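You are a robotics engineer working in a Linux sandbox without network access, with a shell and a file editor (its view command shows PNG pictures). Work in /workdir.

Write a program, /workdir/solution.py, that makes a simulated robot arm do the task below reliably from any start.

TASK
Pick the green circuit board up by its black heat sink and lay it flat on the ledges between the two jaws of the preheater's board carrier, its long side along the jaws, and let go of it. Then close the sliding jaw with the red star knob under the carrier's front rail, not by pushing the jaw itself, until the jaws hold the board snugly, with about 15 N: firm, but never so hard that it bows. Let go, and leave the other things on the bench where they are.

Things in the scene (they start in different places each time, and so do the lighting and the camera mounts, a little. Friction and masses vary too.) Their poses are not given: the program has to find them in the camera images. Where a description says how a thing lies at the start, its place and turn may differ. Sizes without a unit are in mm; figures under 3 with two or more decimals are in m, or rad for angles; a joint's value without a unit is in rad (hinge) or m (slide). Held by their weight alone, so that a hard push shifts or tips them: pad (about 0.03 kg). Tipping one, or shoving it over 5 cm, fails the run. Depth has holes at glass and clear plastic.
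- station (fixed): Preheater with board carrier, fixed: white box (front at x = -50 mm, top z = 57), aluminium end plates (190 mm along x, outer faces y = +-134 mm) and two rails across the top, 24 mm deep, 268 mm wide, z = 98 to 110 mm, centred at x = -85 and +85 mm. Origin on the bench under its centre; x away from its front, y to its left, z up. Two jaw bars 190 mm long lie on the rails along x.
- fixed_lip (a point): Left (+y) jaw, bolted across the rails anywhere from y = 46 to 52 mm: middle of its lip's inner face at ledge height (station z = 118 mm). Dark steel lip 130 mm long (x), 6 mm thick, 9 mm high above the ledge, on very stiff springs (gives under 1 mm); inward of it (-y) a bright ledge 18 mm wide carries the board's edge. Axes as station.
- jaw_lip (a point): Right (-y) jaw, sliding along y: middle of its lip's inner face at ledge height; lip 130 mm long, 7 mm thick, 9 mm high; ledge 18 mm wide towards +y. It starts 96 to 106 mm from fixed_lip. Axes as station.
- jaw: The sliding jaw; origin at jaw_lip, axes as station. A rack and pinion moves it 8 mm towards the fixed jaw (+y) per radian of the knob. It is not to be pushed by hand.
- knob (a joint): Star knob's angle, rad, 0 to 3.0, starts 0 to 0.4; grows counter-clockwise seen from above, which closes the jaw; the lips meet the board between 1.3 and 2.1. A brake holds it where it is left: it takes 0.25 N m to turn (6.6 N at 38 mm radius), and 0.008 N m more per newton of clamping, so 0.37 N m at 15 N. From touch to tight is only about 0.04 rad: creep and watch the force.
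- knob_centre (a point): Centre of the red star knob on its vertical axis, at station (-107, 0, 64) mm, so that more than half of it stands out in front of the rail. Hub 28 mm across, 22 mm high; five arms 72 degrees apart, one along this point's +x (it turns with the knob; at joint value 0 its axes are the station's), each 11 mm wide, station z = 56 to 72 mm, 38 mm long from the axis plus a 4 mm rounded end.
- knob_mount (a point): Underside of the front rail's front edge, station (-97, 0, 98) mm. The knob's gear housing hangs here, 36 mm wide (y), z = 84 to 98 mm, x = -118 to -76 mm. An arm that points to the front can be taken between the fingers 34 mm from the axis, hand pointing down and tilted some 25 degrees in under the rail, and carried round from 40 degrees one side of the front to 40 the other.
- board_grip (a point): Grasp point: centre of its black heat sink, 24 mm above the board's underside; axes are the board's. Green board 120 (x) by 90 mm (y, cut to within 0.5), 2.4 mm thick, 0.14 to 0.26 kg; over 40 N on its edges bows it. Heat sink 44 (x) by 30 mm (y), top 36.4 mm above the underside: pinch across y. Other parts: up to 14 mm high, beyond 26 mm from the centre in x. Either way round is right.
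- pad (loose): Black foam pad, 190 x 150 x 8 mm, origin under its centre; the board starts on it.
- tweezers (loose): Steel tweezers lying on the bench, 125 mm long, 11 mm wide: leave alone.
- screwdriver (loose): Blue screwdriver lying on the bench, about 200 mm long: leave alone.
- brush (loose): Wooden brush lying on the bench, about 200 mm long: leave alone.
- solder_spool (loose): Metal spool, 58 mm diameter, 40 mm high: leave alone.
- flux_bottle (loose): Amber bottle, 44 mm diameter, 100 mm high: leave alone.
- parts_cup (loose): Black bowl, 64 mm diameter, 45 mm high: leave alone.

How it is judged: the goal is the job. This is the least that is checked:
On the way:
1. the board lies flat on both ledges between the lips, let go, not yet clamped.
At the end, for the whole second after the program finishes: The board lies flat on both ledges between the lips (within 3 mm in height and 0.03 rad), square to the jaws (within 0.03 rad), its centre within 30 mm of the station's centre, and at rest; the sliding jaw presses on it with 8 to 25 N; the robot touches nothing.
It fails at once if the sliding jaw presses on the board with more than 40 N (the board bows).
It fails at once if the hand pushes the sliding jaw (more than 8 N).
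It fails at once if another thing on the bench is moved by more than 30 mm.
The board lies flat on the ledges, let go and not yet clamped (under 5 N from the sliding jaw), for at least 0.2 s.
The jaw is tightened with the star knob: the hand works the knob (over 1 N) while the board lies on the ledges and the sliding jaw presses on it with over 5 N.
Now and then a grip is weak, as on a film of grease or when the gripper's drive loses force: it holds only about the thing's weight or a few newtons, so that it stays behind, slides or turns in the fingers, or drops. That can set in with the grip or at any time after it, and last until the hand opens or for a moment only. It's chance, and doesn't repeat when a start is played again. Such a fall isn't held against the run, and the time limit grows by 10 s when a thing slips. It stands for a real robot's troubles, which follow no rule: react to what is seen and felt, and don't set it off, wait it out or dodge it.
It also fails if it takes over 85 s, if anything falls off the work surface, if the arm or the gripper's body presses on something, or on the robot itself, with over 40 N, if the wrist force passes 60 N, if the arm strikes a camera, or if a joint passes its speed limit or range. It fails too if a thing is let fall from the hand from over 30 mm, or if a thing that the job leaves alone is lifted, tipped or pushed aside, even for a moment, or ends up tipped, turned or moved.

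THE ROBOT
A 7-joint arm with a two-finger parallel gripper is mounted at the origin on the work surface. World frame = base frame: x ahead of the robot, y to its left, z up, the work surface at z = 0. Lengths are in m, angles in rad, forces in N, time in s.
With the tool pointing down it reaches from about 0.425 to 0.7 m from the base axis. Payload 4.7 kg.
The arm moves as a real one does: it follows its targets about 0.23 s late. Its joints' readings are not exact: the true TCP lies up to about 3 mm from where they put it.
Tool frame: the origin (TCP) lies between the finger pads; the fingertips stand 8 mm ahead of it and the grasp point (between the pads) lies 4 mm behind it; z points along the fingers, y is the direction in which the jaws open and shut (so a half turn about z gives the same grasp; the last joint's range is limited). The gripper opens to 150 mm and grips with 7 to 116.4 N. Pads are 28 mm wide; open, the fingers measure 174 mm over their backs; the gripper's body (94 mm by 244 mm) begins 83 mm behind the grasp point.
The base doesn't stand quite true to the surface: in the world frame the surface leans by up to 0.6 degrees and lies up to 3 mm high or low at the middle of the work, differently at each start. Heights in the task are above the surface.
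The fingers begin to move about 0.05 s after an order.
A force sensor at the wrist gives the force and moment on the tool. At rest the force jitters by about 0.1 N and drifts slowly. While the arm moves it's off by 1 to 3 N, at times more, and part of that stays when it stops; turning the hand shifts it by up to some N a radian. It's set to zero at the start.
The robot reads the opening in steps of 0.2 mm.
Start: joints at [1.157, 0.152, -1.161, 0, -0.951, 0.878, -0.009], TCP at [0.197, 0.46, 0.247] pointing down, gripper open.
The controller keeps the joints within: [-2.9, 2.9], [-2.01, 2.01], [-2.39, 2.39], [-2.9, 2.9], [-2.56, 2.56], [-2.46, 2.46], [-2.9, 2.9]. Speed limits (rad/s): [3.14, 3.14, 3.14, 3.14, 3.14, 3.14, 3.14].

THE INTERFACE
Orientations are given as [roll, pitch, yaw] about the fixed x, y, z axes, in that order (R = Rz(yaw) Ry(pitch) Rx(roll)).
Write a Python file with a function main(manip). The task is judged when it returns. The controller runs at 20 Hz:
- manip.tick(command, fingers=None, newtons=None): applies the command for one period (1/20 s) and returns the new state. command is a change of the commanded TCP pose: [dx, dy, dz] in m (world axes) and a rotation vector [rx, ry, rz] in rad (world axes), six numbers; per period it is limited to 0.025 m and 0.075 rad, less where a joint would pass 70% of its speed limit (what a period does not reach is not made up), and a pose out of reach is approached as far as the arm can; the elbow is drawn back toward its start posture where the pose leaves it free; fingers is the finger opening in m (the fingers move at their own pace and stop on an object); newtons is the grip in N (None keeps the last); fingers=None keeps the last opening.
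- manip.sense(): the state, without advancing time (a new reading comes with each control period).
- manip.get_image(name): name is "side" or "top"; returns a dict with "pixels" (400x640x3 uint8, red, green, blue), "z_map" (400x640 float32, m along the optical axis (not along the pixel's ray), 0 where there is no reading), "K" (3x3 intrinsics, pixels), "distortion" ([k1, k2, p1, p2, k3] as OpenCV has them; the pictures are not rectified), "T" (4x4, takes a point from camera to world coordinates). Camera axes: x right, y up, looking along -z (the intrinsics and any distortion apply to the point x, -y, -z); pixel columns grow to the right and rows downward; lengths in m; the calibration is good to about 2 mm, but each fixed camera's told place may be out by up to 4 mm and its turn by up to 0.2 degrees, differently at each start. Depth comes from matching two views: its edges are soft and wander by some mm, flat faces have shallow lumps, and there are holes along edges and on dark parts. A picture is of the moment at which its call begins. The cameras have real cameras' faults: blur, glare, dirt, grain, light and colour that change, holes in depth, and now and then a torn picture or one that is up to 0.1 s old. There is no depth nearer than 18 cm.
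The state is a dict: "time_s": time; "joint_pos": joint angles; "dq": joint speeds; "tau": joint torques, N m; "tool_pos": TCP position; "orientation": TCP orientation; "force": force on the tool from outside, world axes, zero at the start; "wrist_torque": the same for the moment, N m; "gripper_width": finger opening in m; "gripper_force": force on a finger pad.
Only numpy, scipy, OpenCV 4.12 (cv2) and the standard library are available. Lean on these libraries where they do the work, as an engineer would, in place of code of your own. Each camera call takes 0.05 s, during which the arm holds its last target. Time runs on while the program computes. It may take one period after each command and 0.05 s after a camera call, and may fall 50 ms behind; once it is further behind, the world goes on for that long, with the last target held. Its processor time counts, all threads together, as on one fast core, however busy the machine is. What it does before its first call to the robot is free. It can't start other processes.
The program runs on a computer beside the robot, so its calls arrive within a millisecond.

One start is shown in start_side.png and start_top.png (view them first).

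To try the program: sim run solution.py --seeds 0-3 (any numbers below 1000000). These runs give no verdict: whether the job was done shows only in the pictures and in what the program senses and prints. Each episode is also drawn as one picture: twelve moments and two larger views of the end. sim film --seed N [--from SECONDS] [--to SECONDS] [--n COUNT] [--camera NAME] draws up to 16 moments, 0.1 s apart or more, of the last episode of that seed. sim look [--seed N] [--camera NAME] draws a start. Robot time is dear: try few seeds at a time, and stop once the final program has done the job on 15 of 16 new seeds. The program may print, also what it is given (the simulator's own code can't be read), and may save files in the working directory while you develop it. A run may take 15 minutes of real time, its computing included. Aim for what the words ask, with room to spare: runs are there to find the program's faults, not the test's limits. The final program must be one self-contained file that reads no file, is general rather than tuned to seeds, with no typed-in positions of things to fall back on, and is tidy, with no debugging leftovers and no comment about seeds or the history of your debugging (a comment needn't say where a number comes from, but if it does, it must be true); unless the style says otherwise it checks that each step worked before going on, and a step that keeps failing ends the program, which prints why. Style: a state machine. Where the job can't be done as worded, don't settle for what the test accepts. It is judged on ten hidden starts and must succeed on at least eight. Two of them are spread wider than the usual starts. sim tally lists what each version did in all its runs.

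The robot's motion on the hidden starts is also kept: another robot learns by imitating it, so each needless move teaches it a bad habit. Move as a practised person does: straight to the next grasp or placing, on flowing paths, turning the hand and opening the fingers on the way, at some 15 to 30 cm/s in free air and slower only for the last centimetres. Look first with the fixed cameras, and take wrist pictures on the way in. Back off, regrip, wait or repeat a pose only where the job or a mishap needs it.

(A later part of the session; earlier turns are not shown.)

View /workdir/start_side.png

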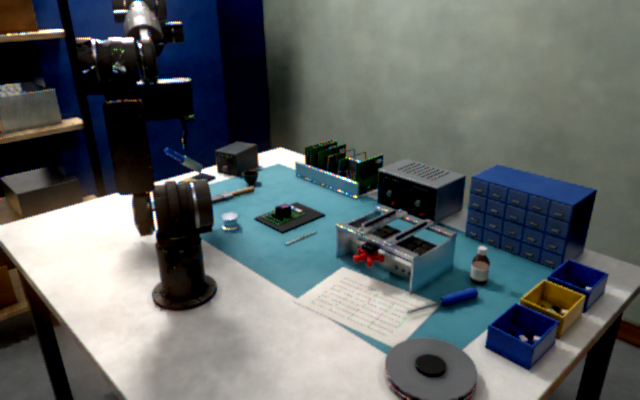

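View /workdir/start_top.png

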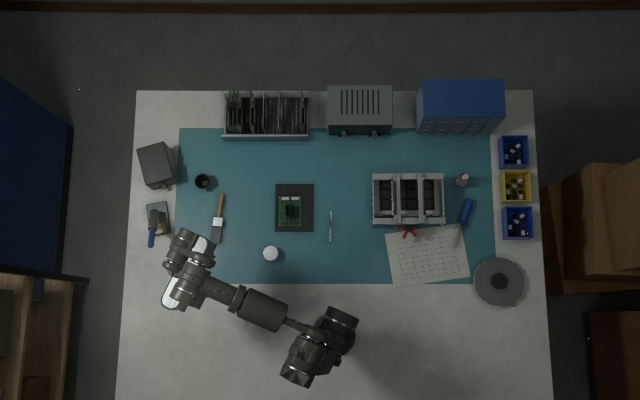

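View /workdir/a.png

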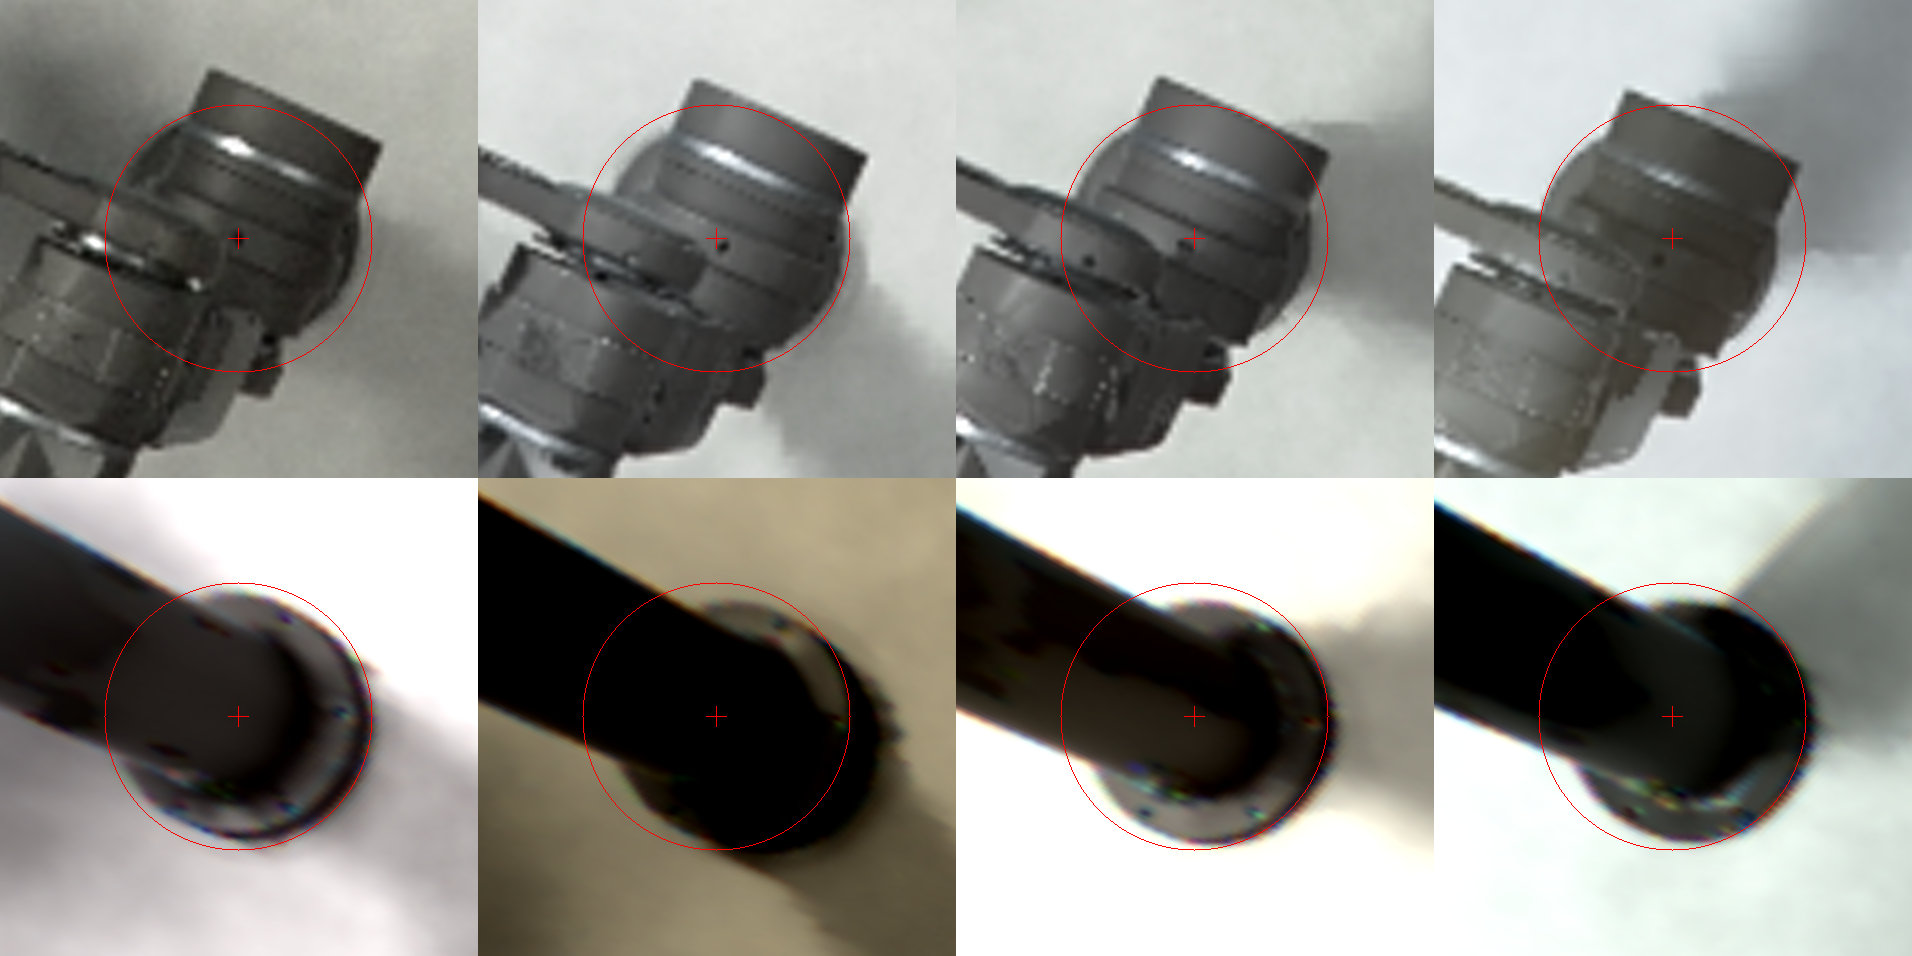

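```bash
cd /workdir; cat > p_head.py <<'E'
"""Lay the circuit board in the preheater's carrier and clamp it with the star knob.

The top camera finds the board, the carrier and the knob; the robot's own foot in the same
picture corrects the camera's told pose. Contacts are judged by the wrist sensor.
Lengths are in m, angles in rad, forces in N.
"""
from dataclasses import dataclass

import cv2
import numpy as np
from scipy.interpolate import BSpline
from scipy.optimize import least_squares
from scipy.spatial.transform import Rotation

cv2.setNumThreads(1)

# The board
BOARD_LENGTH, BOARD_WIDTH, BOARD_THICKNESS = 0.120, 0.090, 0.0024
SINK_WIDTH = 0.030
PAD_HEIGHT = 0.008

# The station, in its own frame
RAIL_TOP, RAIL_INNER, RAIL_OUTER, HALF_WIDTH = 0.110, 0.073, 0.097, 0.134
LEDGE_TOP, LEDGE_WIDTH, LIP_HEIGHT = 0.118, 0.018, 0.009
KNOB_CENTRE = np.array([-0.107, 0.0, 0.064])
ARM_PITCH, ARM_HALF_WIDTH = 2 * np.pi / 5, 0.0055
JAW_TRAVEL = 0.008  # per radian of the knob

# The robot
FOOT_RADIUS, FOOT_HEIGHT = 0.078, 0.010

E
cat > p_vis.py <<'E'

class Failure(Exception):
    """A step went wrong in a way that trying again will not mend."""


@dataclass
class Frame:
    """A position and an orientation in the world."""
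    pos: np.ndarray
    rot: Rotation

    @classmethod
    def level(cls, x, y, z, yaw):
        return cls(np.array([x, y, z]), Rotation.from_euler("z", yaw))

    def point(self, local):
        return self.pos + self.rot.apply(local)

    def local(self, point):
        return self.rot.inv().apply(point - self.pos)

    def moved(self, local, turn=0.0):
        return Frame(self.point(local), self.rot * Rotation.from_euler("z", turn))


def wrap(angle, period):
    return (angle + period / 2) % period - period / 2


# ---------------------------------------------------------------- seeing

class View:
    """A few pictures from the top camera, merged so that grain and torn pictures drop out."""

    def __init__(self, shots, shift):
        self.colour = np.median([s["pixels"] for s in shots], axis=0).astype(np.float32)
        depths = np.array([s["z_map"] for s in shots])
        self.depth = depths.sum(0) / np.maximum((depths > 0).sum(0), 1)
        self.K, self.distortion = shots[0]["K"], np.array(shots[0]["distortion"], float)
        self.axes = shots[0]["T"][:3, :3] * [1, -1, -1]  # OpenCV's camera axes
        self.origin = shots[0]["T"][:3, 3] + shift

    def red(self):
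        return np.ascontiguousarray(self.colour[..., 0])

    def redness(self):
        r, g, b = cv2.split(self.colour)
        return np.maximum(r - (g + b) / 2, 0)

    def greenness(self):
        r, g, b = cv2.split(self.colour)
        return (g - np.maximum(r, b)) / (g + 40)

    def flatten(self, image, frame, xs, ys):
        """The image as it falls on the frame's xy plane: rows at xs, columns at ys."""
        steps = frame.rot.apply([[0, ys[1] - ys[0], 0], [xs[1] - xs[0], 0, 0]])
        corner = frame.point([xs[0], ys[0], 0]) - self.origin
        to_camera = self.axes.T @ np.column_stack([*steps, corner])
        maps = cv2.initUndistortRectifyMap(self.K, self.distortion, np.linalg.inv(to_camera),
                                           np.eye(3), (len(ys), len(xs)), cv2.CV_32FC1)
        return cv2.remap(image, *maps, cv2.INTER_CUBIC)

    def points(self, frame, xs, ys):
        """The surface points seen on the rays through a grid; NaN where there is no depth."""
        grid = np.stack(np.meshgrid(xs, ys, [0.0], indexing="ij"), -1).reshape(-1, 3)
        rays = frame.point(grid) - self.origin
        depth = np.where(self.depth > 0, self.depth, np.nan).astype(np.float32)
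        scale = self.flatten(depth, frame, xs, ys).reshape(-1) / (rays @ self.axes[:, 2])
        return (self.origin + rays * scale[:, None]).reshape(len(xs), len(ys), 3)

    def edge(self, image, frame, point, direction, length, reach):
        """How far along `direction` from `point` the image falls most steeply, and by how much."""
        step = 0.0005
        across = np.arange(-reach - 0.004, reach + 0.004 + step / 2, step)
        along = np.linspace(-length / 2, length / 2, 9)
        profile = self.flatten(image, frame.moved(point, direction), across, along).mean(1)
        fall = -np.gradient(cv2.GaussianBlur(profile, (1, 0), 2.0).ravel())
        peak = 8 + np.argmax(fall[8:-8])
        near = slice(peak - 6, peak + 7)
        weight = np.maximum(fall[near] - fall[peak] / 2, 1e-9)
        return np.average(across[near], weights=weight), fall[near].sum()


def span(half, step):
    return np.arange(-half, half + step / 2, step)


def fit_edges(view, image, frame, edges, reaches, sliders=0):
    """Shift and turn a frame until its edges lie on those in the image.

    An edge is (point, outward direction, length, slider). Edges that share a slider number
    may move together along y. Returns the frame, the sliders' moves and each edge's misfit.
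    """
    slides = np.zeros(sliders)
    for reach in reaches:
        rows, offsets = [], []
        for (x, y, z), direction, length, slider in edges:
            nx, ny = np.cos(direction), np.sin(direction)
            slid = np.array([slider == i for i in range(sliders)], float)
            y += slid @ slides
            rows.append([nx, ny, x * ny - y * nx, *(ny * slid)])
            offsets.append(view.edge(image, frame, [x, y, z], direction, length, reach)[0])
        rows, offsets = 1000 * np.array(rows), 1000 * np.array(offsets)
        fit = least_squares(lambda v: rows @ v - offsets, np.zeros(3 + sliders), lambda v: rows,
                            loss="soft_l1", f_scale=0.5, x_scale="jac")
        frame = frame.moved([*fit.x[:2], 0], fit.x[2])
        slides += fit.x[3:]
    return frame, slides, np.abs(fit.fun) / 1000


def search(image, xs, ys, template, yaws):
    """The place and yaw at which template(x, y) matches a flattened image best."""
    x, y = np.meshgrid(*[span(template.radius, xs[1] - xs[0])] * 2, indexing="ij")
    best = (-np.inf,)
    for yaw in yaws:
        c, s = np.cos(yaw), np.sin(yaw)
        kernel = template(c * x + s * y, c * y - s * x).astype(np.float32)
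        scores = cv2.filter2D(image, -1, kernel / kernel[kernel > 0].sum(),
                              borderType=cv2.BORDER_CONSTANT)
        _, score, _, (column, row) = cv2.minMaxLoc(scores)
        best = max(best, (score, xs[row], ys[column], yaw))
    return best


def camera_shift(view, base_angle):
    """The correction to the camera's place that puts the robot's foot at the origin."""
    bearings = base_angle + np.radians(np.r_[np.arange(-25, 1, 5), np.arange(150, 206, 5)])
    normals = np.column_stack([np.cos(bearings), np.sin(bearings)])
    dark, centre = -view.red(), np.zeros(2)
    for reach in (0.014, 0.006, 0.004):
        frame = Frame.level(*centre, FOOT_HEIGHT, 0)
        offsets = np.array([view.edge(dark, frame, [*(FOOT_RADIUS * n), 0], b, 0.006, reach)[0]
                            for n, b in zip(normals, bearings)])
        fit = least_squares(lambda v: normals @ v - 1000 * offsets, np.zeros(2),
                            loss="soft_l1", f_scale=0.5)
        centre += fit.x / 1000
    print('DBG foot', centre*1e3, fit.fun.round(1))
    if np.median(np.abs(fit.fun)) > 1.5 or np.linalg.norm(centre) > 0.018:
        return np.zeros(3)
    return np.r_[-centre, 0]


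@dataclass
class Station:
    frame: Frame
    fixed_lip: float  # y of the lips' inner faces
    jaw_lip: float
    arm_angle: float  # of the knob's arm to take first, counter-clockwise from the front


def carrier_template(x, y):
    inside = (abs(x) < RAIL_OUTER) & (abs(y) < HALF_WIDTH)
    bars = inside & ((abs(x) > RAIL_INNER) | (abs(abs(y) - 0.048) < 0.014))
    around = (abs(x) < RAIL_OUTER + 0.02) & (abs(y) < HALF_WIDTH + 0.02)
    return np.where(bars, 1.0, -0.6 * around)


carrier_template.radius = 0.2


def find_station(view):
    xs, ys = np.arange(0.25, 0.9, 0.005), span(0.65, 0.005)
    heights = view.points(Frame.level(0, 0, RAIL_TOP, 0), xs, ys)[..., 2]
    at_rails = (abs(heights - RAIL_TOP) < 0.022).astype(np.float32)
    score, x, y, yaw = search(at_rails, xs, ys, carrier_template, span(1.2, 0.06))
    print('DBG st', score, x, y, yaw)
    if score < 0.2:
        return None

    # The rails' far edges are used: from the camera no side face shows beside them.
    lip = 0.05
    edges = [((RAIL_OUTER, y, RAIL_TOP), 0, 0.02, None)
             for y in (-0.115, -0.09, -0.012, 0.012, 0.09, 0.115)]
    edges += [((-RAIL_INNER, y, RAIL_TOP), 0, 0.02, None)
              for y in (-0.105, -0.085, -0.012, 0.012, 0.085, 0.105)]
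    for slider, side in enumerate((1, -1)):
        edges += [((x, side * HALF_WIDTH, RAIL_TOP), side * np.pi / 2, 0.008, None)
                  for x in (-0.089, -0.081, 0.081, 0.089)]
        edges += [((x, side * (lip - LEDGE_WIDTH), LEDGE_TOP), -side * np.pi / 2, 0.016, slider)
                  for x in span(0.04, 0.016) + 0.012]
    frame, slides, misfit = fit_edges(view, view.red(), Frame.level(x, y, 0, yaw), edges,
                                      (0.012, 0.008, 0.004), sliders=2)
    print('DBG', (misfit*1e3).round(1))
    arm_angle = find_knob_arm(view, frame)
    station = Station(frame, lip + slides[0], -lip + slides[1], arm_angle)
    gap = station.fixed_lip - station.jaw_lip
    if arm_angle is None or np.median(misfit) > 0.0015 or not 0.092 < gap < 0.112:
        return None
    return station


def find_knob_arm(view, station):
    """The angle from the station's front to the knob's arm on the side where a stroke begins."""
    redness, knob = view.redness(), station.moved(KNOB_CENTRE, np.pi)
    angles = np.arange(-1.05, 0.9, 0.01)
    along, across = np.linspace(0.026, 0.038, 5), span(ARM_HALF_WIDTH, ARM_HALF_WIDTH / 2)
    grid = span(0.05, 0.001)
    flat = view.flatten(redness, knob, grid, grid)
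    a, r, t = np.meshgrid(angles, along, across, indexing="ij")
    rows, columns = [((v - grid[0]) / 0.001).reshape(len(angles), -1).astype(np.float32)
                     for v in (r * np.cos(a) - t * np.sin(a), r * np.sin(a) + t * np.cos(a))]
    profile = cv2.remap(flat, columns, rows, cv2.INTER_LINEAR).mean(1)
    first = np.where(angles < 0.1, np.maximum(profile - profile[angles < 0.1].max() / 2, 0), 0)
    print('DBG knob', profile.max(), profile[::6].round())
    if profile.max() < 15:
        return None
    return np.average(angles, weights=first)


def board_template(x, y):
    inside = (abs(x) < BOARD_LENGTH / 2) & (abs(y) < BOARD_WIDTH / 2)
    around = (abs(x) < BOARD_LENGTH / 2 + 0.015) & (abs(y) < BOARD_WIDTH / 2 + 0.015)
    return np.where(inside, 1.0, -1.0 * around)


board_template.radius = 0.1


def fit_board(view, guess):
    """Refine the frame of the board's underside; None unless the whole outline fits."""
    z = BOARD_THICKNESS
    edges = [((x, side * BOARD_WIDTH / 2, z), side * np.pi / 2, 0.014, None)
             for side in (1, -1) for x in span(0.042, 0.014)]
    edges += [((side * BOARD_LENGTH / 2, y, z), (1 - side) * np.pi / 2, 0.014, None)
              for side in (1, -1) for y in span(0.028, 0.014)]
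    frame, _, misfit = fit_edges(view, view.greenness(), guess, edges, (0.010, 0.006, 0.004))
    print('DBG board', (misfit*1e3).round(1))
    return frame if np.median(misfit) < 0.003 else None


def find_board(view, height):
    """The frame of the board's underside, taken to lie level at the given height."""
    xs, ys = np.arange(0.25, 0.8, 0.004), span(0.6, 0.004)
    green = view.flatten(view.greenness(), Frame.level(0, 0, height, 0), xs, ys)
    green = np.clip((green - np.median(green)) / 0.15, 0, 1)
    score, x, y, yaw = search(green, xs, ys, board_template, span(np.pi / 2, np.pi / 30))
    print('DBG bd', score, x, y, yaw)
    return fit_board(view, Frame.level(x, y, height, yaw)) if score > 0.25 else None

E
cat > tv.py <<'E'
import pickle,time,sys,glob
exec(open('p_head.py').read()+open('p_vis.py').read())
np.set_printoptions(suppress=True,linewidth=200,precision=3)
out=[]
for f in sorted(glob.glob(sys.argv[1])):
    d=pickle.load(open(f,'rb'));print('==',f)
    t=time.process_time()
    v=View(d['top'][:3],np.zeros(3));sh=camera_shift(v,d['s']['joint_pos'][0]);v.origin=v.origin+sh
    t1=time.process_time();S=find_station(v);t2=time.process_time();B=find_board(v,PAD_HEIGHT)
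    print('t',t1-t,t2-t1,time.process_time()-t2)
    print(S.frame.pos,S.frame.rot.as_rotvec()[2],S.fixed_lip*1e3,S.jaw_lip*1e3,'gap',(S.fixed_lip-S.jaw_lip)*1e3,'q',S.arm_angle+.628,'y0',S.jaw_lip*1e3-8*(S.arm_angle+.628),B.pos,B.rot.as_rotvec()[2])
    g=span(.16,.0007);px=lambda x,y:(int((y+.16)/.0007),int((x+.16)/.0007))
    a=np.clip(v.flatten(v.colour,S.frame.moved([0,0,.112]),g,g),0,255).astype(np.uint8)[...,::-1].copy()
    cv2.rectangle(a,px(-.097,-.134),px(.097,.134),(0,0,255))
    for y in (S.fixed_lip,S.fixed_lip-.018,S.jaw_lip,S.jaw_lip+.018):cv2.line(a,px(-.06,y),px(.06,y),(0,255,0))
    g2=span(.08,.00035);px=lambda x,y:(int((y+.08)/.00035),int((x+.08)/.00035))
    b=np.clip(v.flatten(v.colour,S.frame.moved(KNOB_CENTRE,np.pi),g2,g2),0,255).astype(np.uint8)[...,::-1].copy()
    for k in range(5):
        an=S.arm_angle+k*ARM_PITCH;cv2.line(b,px(0,0),px(.042*np.cos(an),.042*np.sin(an)),(0,255,0))
    c=np.clip(v.flatten(v.colour,B.moved([0,0,.0024]),g2,g2),0,255).astype(np.uint8)[...,::-1].copy()
    cv2.rectangle(c,px(-.06,-.045),px(.06,.045),(0,0,255))
    out.append(np.vstack([a,b,c]))
cv2.imwrite('a.png',np.hstack(out[:4]))
E
python3 tv.py 'data/c*.pkl'
```

View /workdir/a.png

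```text
== data/c0.pkl
DBG foot [ 7.983 -2.518] [-5.1 -5.  -4.6 -5.  -4.8 -3.8 -0.8 -0.6 -1.3 -1.5 -0.4 -0.6 -0.3 -0.3  0.6 -0.2 -0.3 -0. ]
DBG st 0.6980815529823303 0.5500000000000003 0.2950000000000008 -0.17999999999999905
DBG [0.2 0.2 0.1 0.2 0.1 0.1 0.2 0.1 0.1 0.1 0.4 0.4 0.  0.  1.  0.4 0.2 0.1 0.  0.1 0.1 0.2 0.4 1.3 0.5 0.6 0.4 0.3 0.1 0.8 0.3 0.3]
DBG knob 40.44659 [-0. -0. -0.  0.  1.  4.  9. 15. 22. 29. 35. 38. 38. 33. 27. 20. 13.  7.  3.  1. -0. -0. -0. -0. -0.  0.  2.  5. 10. 17. 25. 33. 39.]
DBG bd 0.668899416923523 0.5300000000000002 -0.19199999999999962 -1.1102230246251565e-15
DBG board [0.3 1.9 4.  3.2 0.2 2.5 4.8 2.1 3.6 0.  0.5 0.1 1.1 0.9 5.2 5.1 4.6 4.8 4.1 3.4 5.2 5.3 5.9 5.3]
t 0.16882865000000002 0.244112538 0.2287072109999997
Traceback (most recent call last):
  File "/workdir/tv.py", line 11, in <module>
    print(S.frame.pos,S.frame.rot.as_rotvec()[2],S.fixed_lip*1e3,S.jaw_lip*1e3,'gap',(S.fixed_lip-S.jaw_lip)*1e3,'q',S.arm_angle+.628,'y0',S.jaw_lip*1e3-8*(S.arm_angle+.628),B.pos,B.rot.as_rotvec()[2])
                                                                                                                                                                              ^^^^^
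AttributeError: 'NoneType' object has no attribute 'pos'
```

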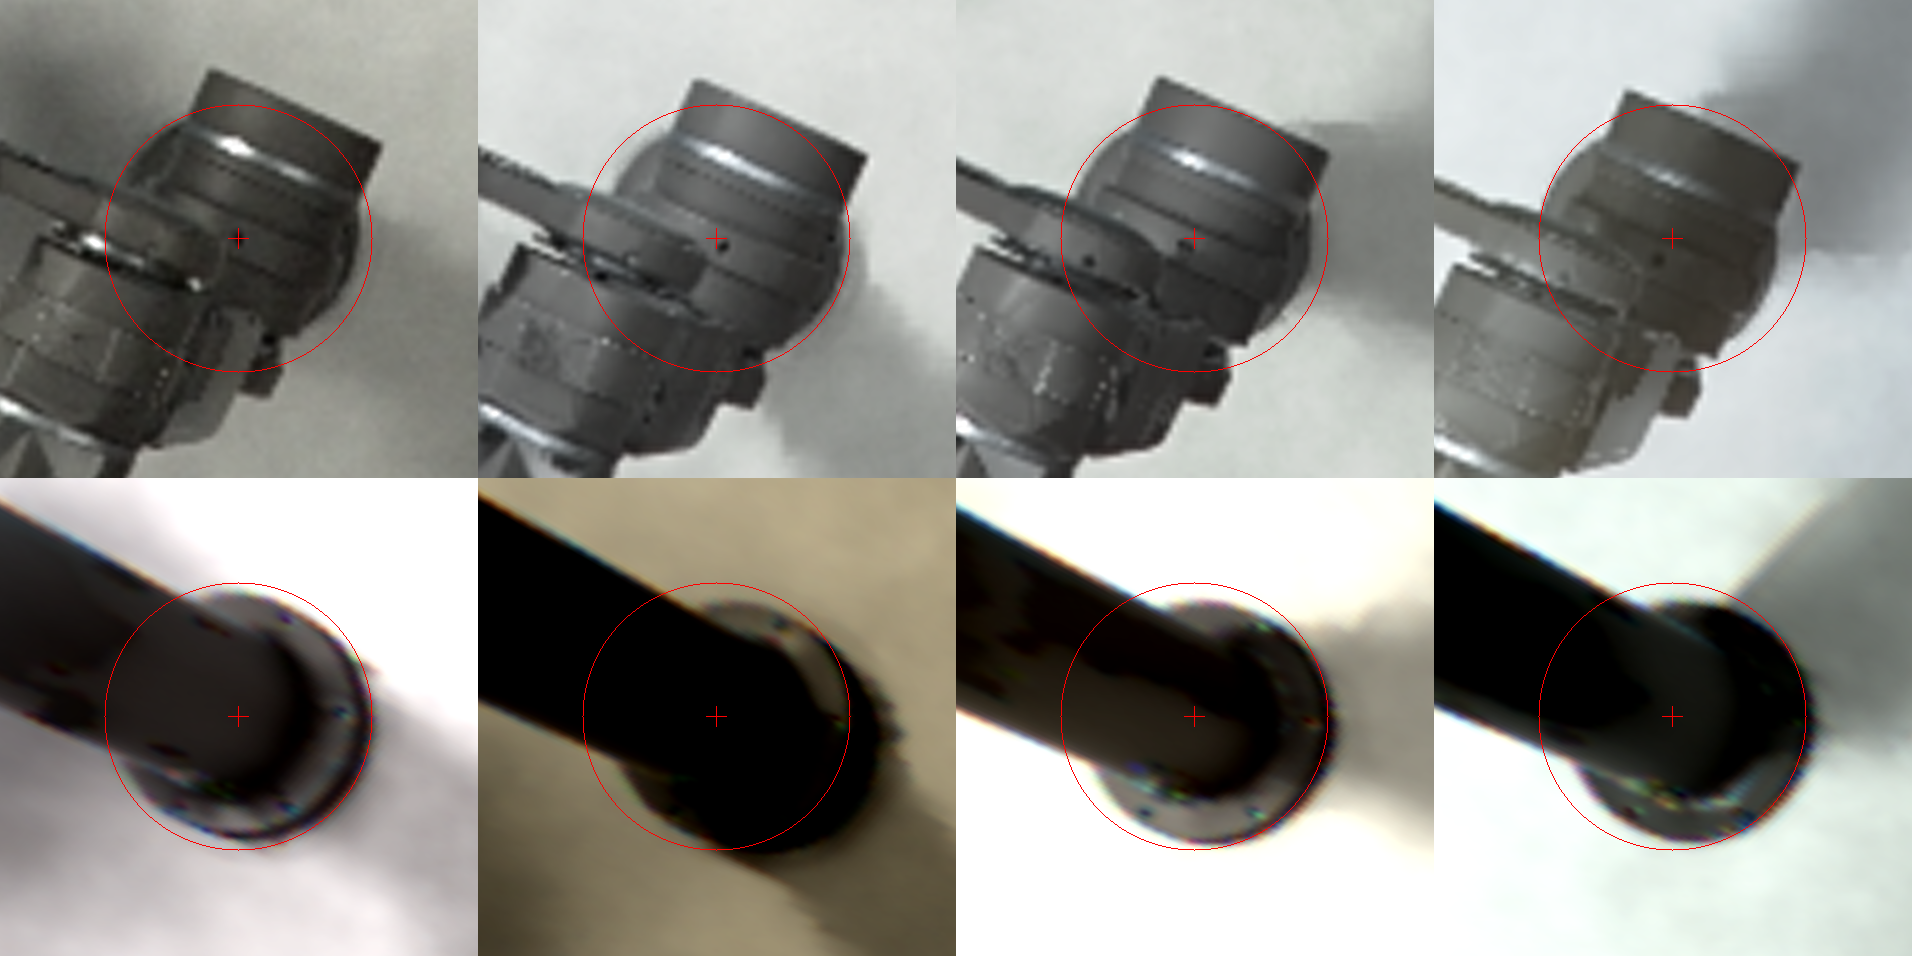

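```bash
cd /workdir; cat > t2.py <<'E'
import pickle,time,sys,glob
exec(open('p_head.py').read()+open('p_vis.py').read())
np.set_printoptions(suppress=True,linewidth=200,precision=1)
out=[]
for f in sorted(glob.glob('data/c*.pkl')):
    d=pickle.load(open(f,'rb'));v=View(d['top'][:3],np.zeros(3));q=d['s']['joint_pos'][0]
    bs=np.r_[np.arange(-40,6,4),np.arange(140,222,4)]
    r=np.array([view for view in [v.edge(-v.red(),Frame.level(0,0,.01,0),[.078*np.cos(b),.078*np.sin(b),0],b,.004,.014)[0] for b in q+np.radians(bs)]])*1e3+78
    ok=((bs>=-28)&(bs<=-8))|((bs>=156)&(bs<=204))
    A=np.c_[np.cos(q+np.radians(bs)),np.sin(q+np.radians(bs))];P=A*r[:,None]
    x=least_squares(lambda x:np.linalg.norm(P[ok]-x[:2],axis=1)-x[2],[0,0,78]).x
    print(x,np.linalg.norm(P-x[:2],axis=1)-x[2])
    xs, ys = np.arange(0.25, 0.8, 0.004), span(0.6, 0.004)
    green = v.flatten(v.greenness(), Frame.level(0, 0, .01, 0), xs, ys)
    green = np.clip((green - np.median(green)) / 0.15, 0, 1)
    sc,x,y,yaw=search(green, xs, ys, board_template, span(np.pi / 2, np.pi / 30))
    B=Frame.level(x,y,.01,yaw);g2=span(.08,.00035)
    r,g,b=cv2.split(v.colour)
    ims=[v.flatten(i,B,g2,g2) for i in (v.greenness()*600+60,g*2,(g-(r+b)/2)*5+20)]
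    out.append(np.vstack([np.clip(i,0,255).astype(np.uint8) for i in ims]))
print(bs)
cv2.imwrite('a.png',np.hstack(out))
E
python3 t2.py
```

View /workdir/a.png

```text
[10.8 -3.1 79.5] [  0.8   0.8   1.5   2.7   2.1   2.2   3.    4.7 -14.7   2.2   3.9  -4.4   2.6   4.7   2.7   1.9   1.2   0.8   1.2   1.9   1.3  -0.1  -0.    0.3  -1.1  -0.7  -2.   -1.4  -1.4  -1.8  -2.   -2.   -1.1]
[ 0.9 -4.9 81. ] [-0.8 -0.9 -0.5  0.1 -0.1 -0.2 -0.4 -0.3  0.9  0.1  0.4  9.   0.1  2.   0.2 -0.8 -0.3 -0.3  0.1 -0.5 -0.2  1.   1.  -0.1  0.5 -0.6 -1.   0.3  0.2 -0.1 -0.5  1.6  6.2]
[ 4.2  2.9 81.1] [ 2.1 -0.4 -0.5  0.2  0.1  0.2  0.  -0.3 -0.1 -0.1  0.4  0.7  2.7 -0.6 -0.7  0.4  0.5  0.  -0.6 -0.6 -0.1  0.5 -0.5  0.2  0.7  0.9  0.1 -0.5 -0.8 -0.8 -0.2  0.1  0.8]
[-3.7 11.  80.7] [ 8.7  2.8  0.1  0.1 -0.2 -0.   0.   0.   0.   0.3  0.1 -0.1 -0.7 -0.2  0.2  0.2 -0.  -0.1  0.1 -0.2 -0.   0.4 -0.3 -0.   0.5  0.2 -0.2 -0.2 -0.1 -0.1  0.9  3.1  7.9]
[-40 -36 -32 -28 -24 -20 -16 -12  -8  -4   0   4 140 144 148 152 156 160 164 168 172 176 180 184 188 192 196 200 204 208 212 216 220]
```

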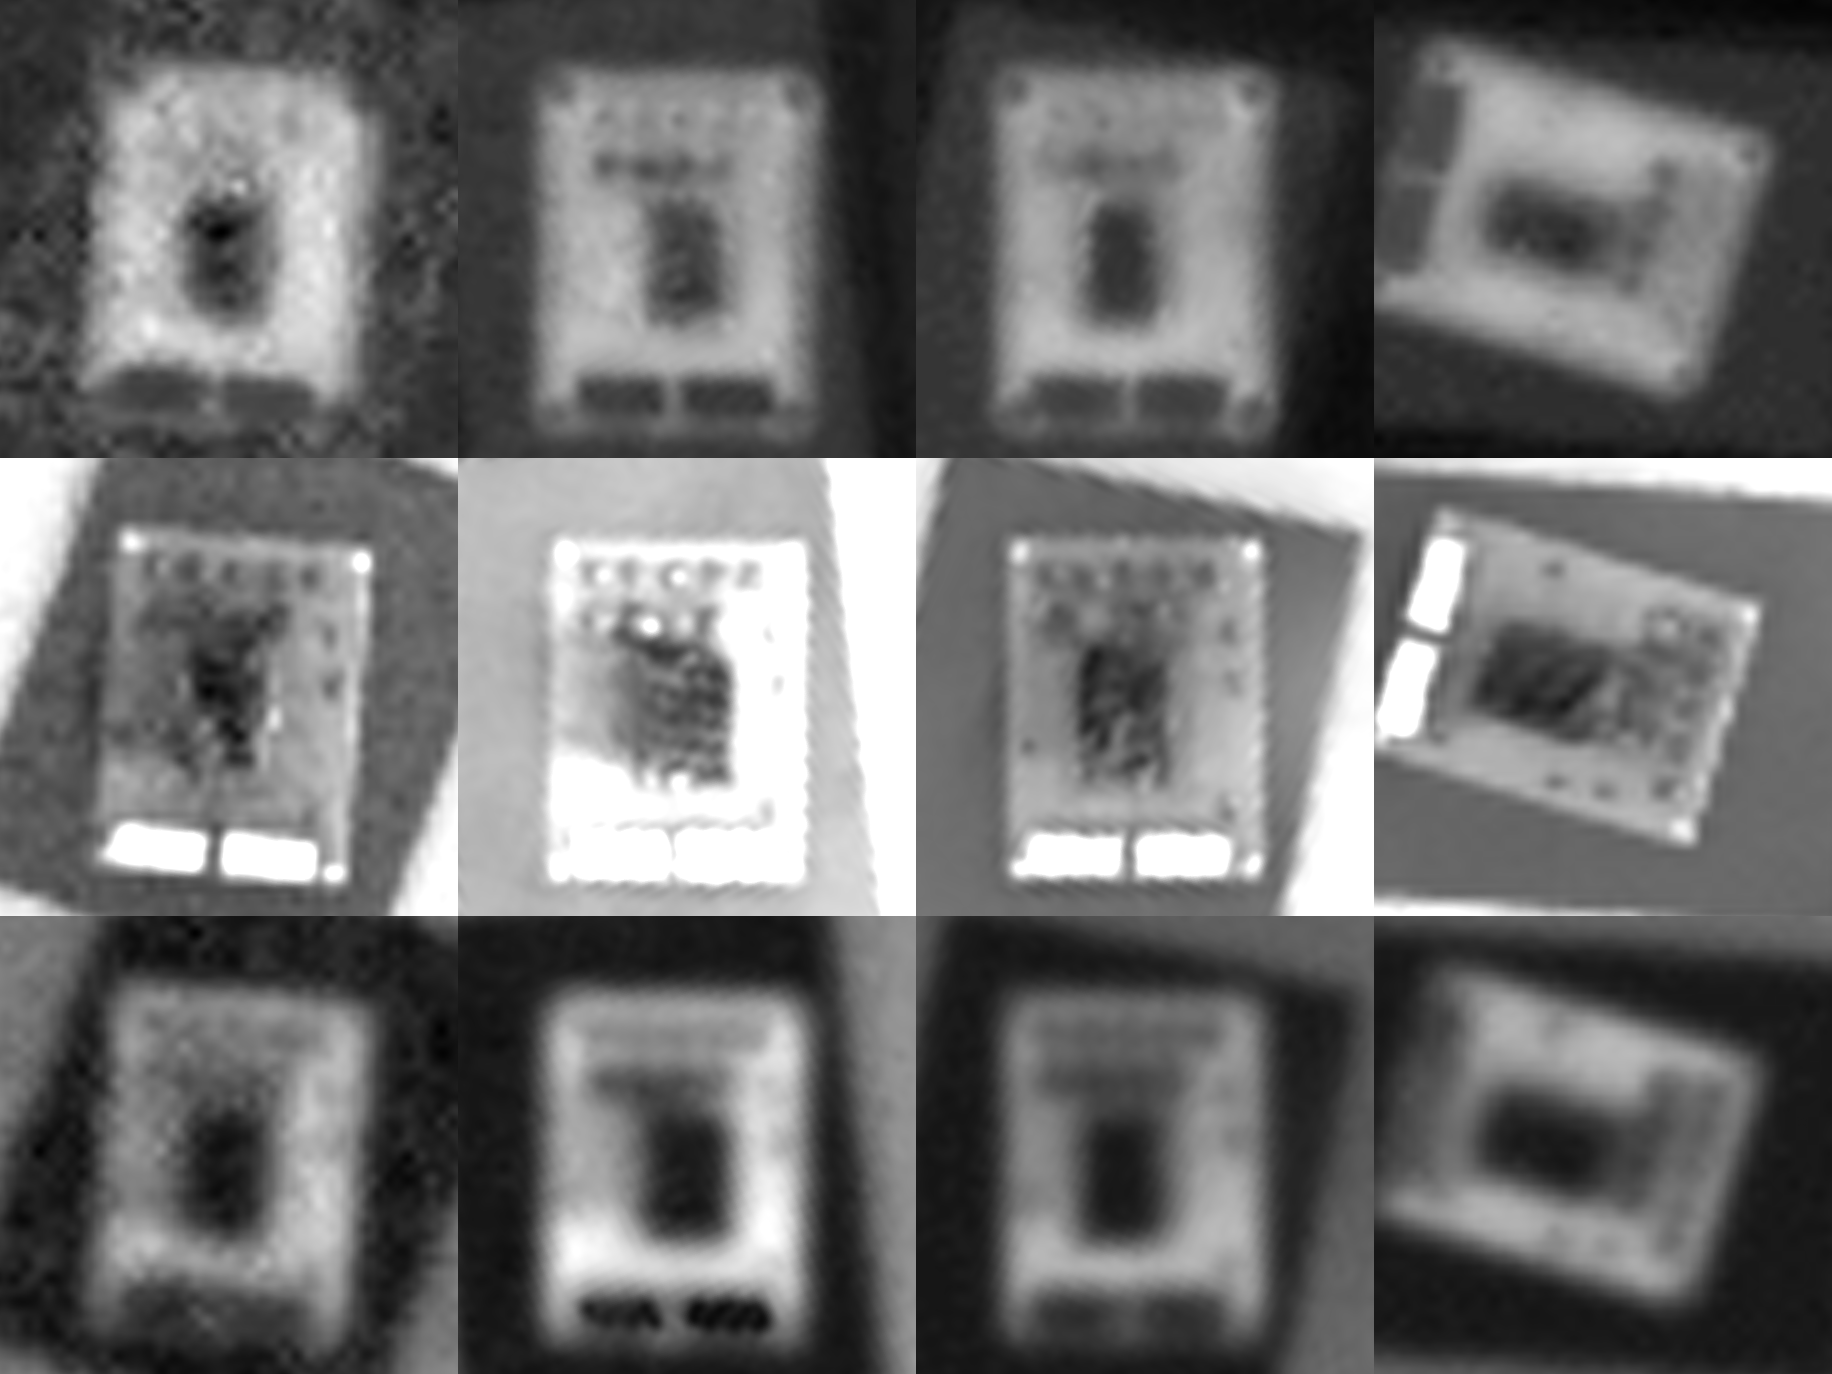

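```bash
cd /workdir; python3 - <<'E'
s=open('p_vis.py').read()
a=s.index('def board_template');
s=s[:a]+'''def outline_template(x, y):
    outside = np.maximum(abs(x) - BOARD_LENGTH / 2, abs(y) - BOARD_WIDTH / 2)
    return np.exp(-(outside / 0.002) ** 2) - 0.7 * np.exp(-((outside - 0.007) / 0.002) ** 2)


def green_patch(view):
    """Where the line of sight to the board's green meets the bench; None if there is no board."""
    xs, ys = np.arange(0.2, 0.8, 0.004), span(0.6, 0.004)
    green = view.flatten(view.greenness(), Frame.level(0, 0, 0, 0), xs, ys)
    green = np.clip((green - 0.04) / 0.08, 0, 1)
    score, x, y, _ = search(green, xs, ys, lambda x, y: np.hypot(x, y) < 0.065, 0.065, [0])
    print('DBG green', score, x, y)
    return np.array([x, y, 0]) if score > 0.25 else None


def fit_board(view, guess):
    """The frame of the board's underside, near the guess and in its plane; None if none fits."""
    image, grid = view.channel(1), span(0.11, 0.002)
    flat = view.flatten(image, guess.moved([0, 0, BOARD_THICKNESS]), grid, grid)
    contrast = np.tanh(np.hypot(*np.gradient(flat)) / 8)
    score, x, y, yaw = search(contrast, grid, grid, outline_template, 0.09,
                              span(np.pi / 2, np.pi / 60), within=0.022)
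    z = BOARD_THICKNESS
    edges = [((x, side * BOARD_WIDTH / 2, z), side * np.pi / 2, 0.014, None)
             for side in (1, -1) for x in span(0.042, 0.014)]
    edges += [((side * BOARD_LENGTH / 2, y, z), (1 - side) * np.pi / 2, 0.014, None)
              for side in (1, -1) for y in span(0.028, 0.014)]
    frame, _, misfit = fit_edges(view, image, guess.moved([x, y, 0], yaw), edges, (0.004, 0.003),
                                 either_way=True)
    print('DBG board', score, (misfit*1e3).round(1))
    return frame if np.median(misfit) < 0.002 else None


def find_board(view, height):
    """The frame of the board's underside, taken to lie level at the given height."""
    patch = green_patch(view)
    if patch is None:
        return None
    centre = patch + (view.origin - patch) * height / view.origin[2]
    return fit_board(view, Frame.level(*centre, 0))

'''
s=s.replace('''    def red(self):
        return np.ascontiguousarray(self.colour[..., 0])''','''    def channel(self, index):
        return np.ascontiguousarray(self.colour[..., index])''').replace('view.red()','view.channel(0)')
s=s.replace('''length, reach):
        """How far along `direction` from `point` the image falls most steeply, and by how much."""''','''length, reach, either_way=False):
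        """How far along `direction` from `point` the image falls (or changes) most steeply."""''')
s=s.replace('''        peak = 8 +''','''        if either_way:
            fall = np.abs(fall)
        peak = 8 +''').replace("weights=weight), fall[near].sum()","weights=weight)")
s=s.replace("reaches, sliders=0)","reaches, sliders=0, either_way=False)").replace("length, reach)[0])","length, reach, either_way))").replace("reach)[0]","reach)")
s=s.replace("template, yaws):","template, radius, yaws, within=np.inf):").replace("span(template.radius,","span(radius,")
s=s.replace("    best = (-np.inf,)\n","    allowed = (np.hypot(xs[:, None], ys) < within).astype(np.uint8)\n    best = (-np.inf,)\n").replace("minMaxLoc(scores)","minMaxLoc(scores, allowed)")
s=s.replace("carrier_template.radius = 0.2\n\n\n","").replace("carrier_template, span","carrier_template, 0.195, span")
s=s.replace("np.arange(-25, 1, 5), np.arange(150, 206, 5)","np.arange(-32, 1, 4), np.arange(148, 209, 5)")
open('p_vis.py','w').write(s)
E
sed -i 's/= 0.078, 0.010/= 0.081, 0.010/' p_head.py; python3 tv.py 'data/c*.pkl'
```

View /workdir/a.png

```text
== data/c0.pkl
DBG foot [8.178 0.398] [ 0.6 -0.3 -0.5  0.3  0.5 -0.2 -1.2 -3.3  1.8 -0.1  0.4  0.1 -1.1 -0.6  0.1 -0.6  0.2  0.2  0.5 -0.2 -0.  -0.1]
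DBG st 0.6968824863433838 0.5500000000000003 0.2950000000000008 -0.17999999999999905
DBG [0.2 0.2 0.1 0.2 0.1 0.1 0.2 0.1 0.1 0.1 0.4 0.4 0.  0.  1.  0.4 0.2 0.1 0.  0.1 0.1 0.2 0.4 1.3 0.5 0.6 0.4 0.3 0.1 0.8 0.3 0.3]
DBG knob 40.450016 [-0. -0. -0.  0.  1.  4.  9. 15. 22. 29. 35. 38. 38. 33. 27. 20. 13.  7.  3.  1. -0. -0. -0. -0. -0.  0.  2.  5. 10. 17. 25. 33. 39.]
DBG green 0.7132141590118408 0.5320000000000003 -0.19599999999999962
DBG board 0.6486793160438538 [0.1 0.8 0.6 0.3 0.5 0.7 0.4 0.2 0.4 0.2 0.6 0.1 1.  1.  1.3 0.7 1.  0.7 0.6 0.3 1.5 0.9 1.1 1.4]
t 0.18270553 0.2927466000000001 0.2680949899999998
[0.553 0.294 0.   ] -0.16401986642215166 48.76510227248787 -51.89367547546473 gap 100.6587777479526 q 0.2576493947604992 y0 -53.95487063354872 [ 0.536 -0.195  0.008] -0.08491927012430213
== data/c1.pkl
DBG foot [ 0.92  -4.951] [ 0.7  0.4 -0.   0.   0.2  0.3 -0.1 -0.6 -0.1  0.6  0.4  0.1  0.3  0.3 -0.4 -0.9  0.  -0.1  1.2 -0.1 -0.2  0.1]
DBG st 0.7797266840934753 0.5900000000000003 -0.2649999999999997 1.1102230246251565e-15
DBG [0.2 0.7 0.2 0.2 0.7 1.1 0.4 0.2 1.2 1.1 0.4 0.2 0.2 1.3 1.8 1.5 1.2 0.6 0.2 0.3 0.7 0.8 0.2 0.3 0.1 0.  0.2 0.2 0.7 1.  0.7 0.8]
DBG knob 51.709686 [-0. -0. -0.  0.  1.  5. 11. 19. 29. 39. 46. 51. 51. 46. 37. 28. 18. 10.  4.  1.  0. -0. -0. -0. -0. -0.  1.  5. 11. 18. 27. 35. 42.]
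DBG green 0.6699510812759399 0.5320000000000003 0.20000000000000073
DBG board 0.6918871998786926 [0.3 0.6 1.  0.9 0.7 0.4 0.4 0.3 0.5 0.9 0.6 0.6 0.7 0.3 1.9 1.5 1.4 1.  1.4 1.3 1.4 1.5 1.2 1.5]
t 0.11649295000000004 0.27282202 0.2598073000000003
[ 0.59  -0.263  0.   ] 0.03614762397007921 46.72683025832143 -51.613123119498404 gap 98.33995337781984 q 0.2634823110697237 y0 -53.72098160805619 [0.535 0.199 0.008] -0.4281953640802454
== data/c2.pkl
DBG foot [4.094 3.048] [ 0.4 -0.2 -0.2 -0.2 -0.2  0.2  0.1 -0.  -0.2  0.5 -0.5 -0.4  0.4  0.3 -0.3  0.1 -0.4 -1.3 -0.5  0.3  0.6  0.1]
DBG st 0.675779402256012 0.5700000000000003 0.2650000000000008 -0.17999999999999905
DBG [0.2 0.2 0.3 0.2 0.2 0.1 0.3 0.2 0.3 0.1 0.2 0.2 0.  0.3 0.1 0.5 0.3 0.  0.  0.4 0.2 0.5 0.2 0.3 0.4 0.1 0.1 0.1 0.  0.  0.  0. ]
DBG knob 52.129955 [-0. -0.  0.  2.  7. 14. 23. 33. 42. 49. 52. 49. 42. 33. 23. 14.  7.  2.  0. -0. -0. -0. -0. -0.  0.  2.  6. 12. 19. 27. 33. 37. 37.]
DBG green 0.6487224102020264 0.5320000000000003 -0.08799999999999952
DBG board 0.6571532487869263 [0.3 0.3 0.3 0.1 0.4 0.3 0.1 0.5 0.2 0.4 0.2 0.  0.3 0.3 1.1 1.2 0.8 1.  0.9 1.1 1.1 0.7 1.1 1.1]
t 0.10358525000000007 0.2610435299999998 0.2602324899999999
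[0.571 0.266 0.   ] -0.1957943129121246 50.648692183458046 -52.453842653249374 gap 103.10253483670742 q 0.17875592296544618 y0 -53.88389003697294 [ 0.533 -0.087  0.008] 0.4193079973055472
== data/c3.pkl
DBG foot [-4.006 11.253] [ 0.3  0.3  0.2  0.2  0.3  0.   0.2  0.1  0.4  0.8  0.5  0.   0.2  0.3  0.3  0.2 -0.2  0.4 -0.4 -0.   0.2 -0. ]
DBG st 0.6496403217315674 0.6300000000000003 -0.1699999999999996 0.18000000000000127
DBG [0.1 0.1 0.  0.3 0.2 0.4 0.  0.3 0.2 0.  0.8 0.1 0.1 1.2 0.6 1.1 0.2 0.1 0.1 0.2 0.1 0.  0.1 0.5 0.4 1.2 0.2 0.  0.1 0.1 0.2 0.1]
DBG knob 37.18748 [-0.  0.  1.  3.  7. 13. 20. 26. 33. 37. 37. 33. 28. 21. 14.  8.  4.  1. -0. -0. -0. -0. -0.  0.  1.  3.  7. 13. 19. 26. 31. 34. 34.]
DBG green 0.6263819336891174 0.5840000000000003 0.2920000000000008
DBG board 0.7521010637283325 [0.8 0.7 0.3 0.4 0.5 0.5 0.4 0.5 0.6 0.8 0.9 0.2 0.5 0.3 0.6 0.9 1.1 0.9 0.9 1.  0.8 0.9 0.8 0.7]
t 0.1129248399999998 0.28407903999999995 0.25261449
[ 0.632 -0.17   0.   ] 0.17974440794896154 50.13439002289773 -52.62794032079429 gap 102.76233034369201 q 0.15291454465319954 y0 -53.85125667801989 [0.587 0.289 0.008] -0.30037310817724505
```

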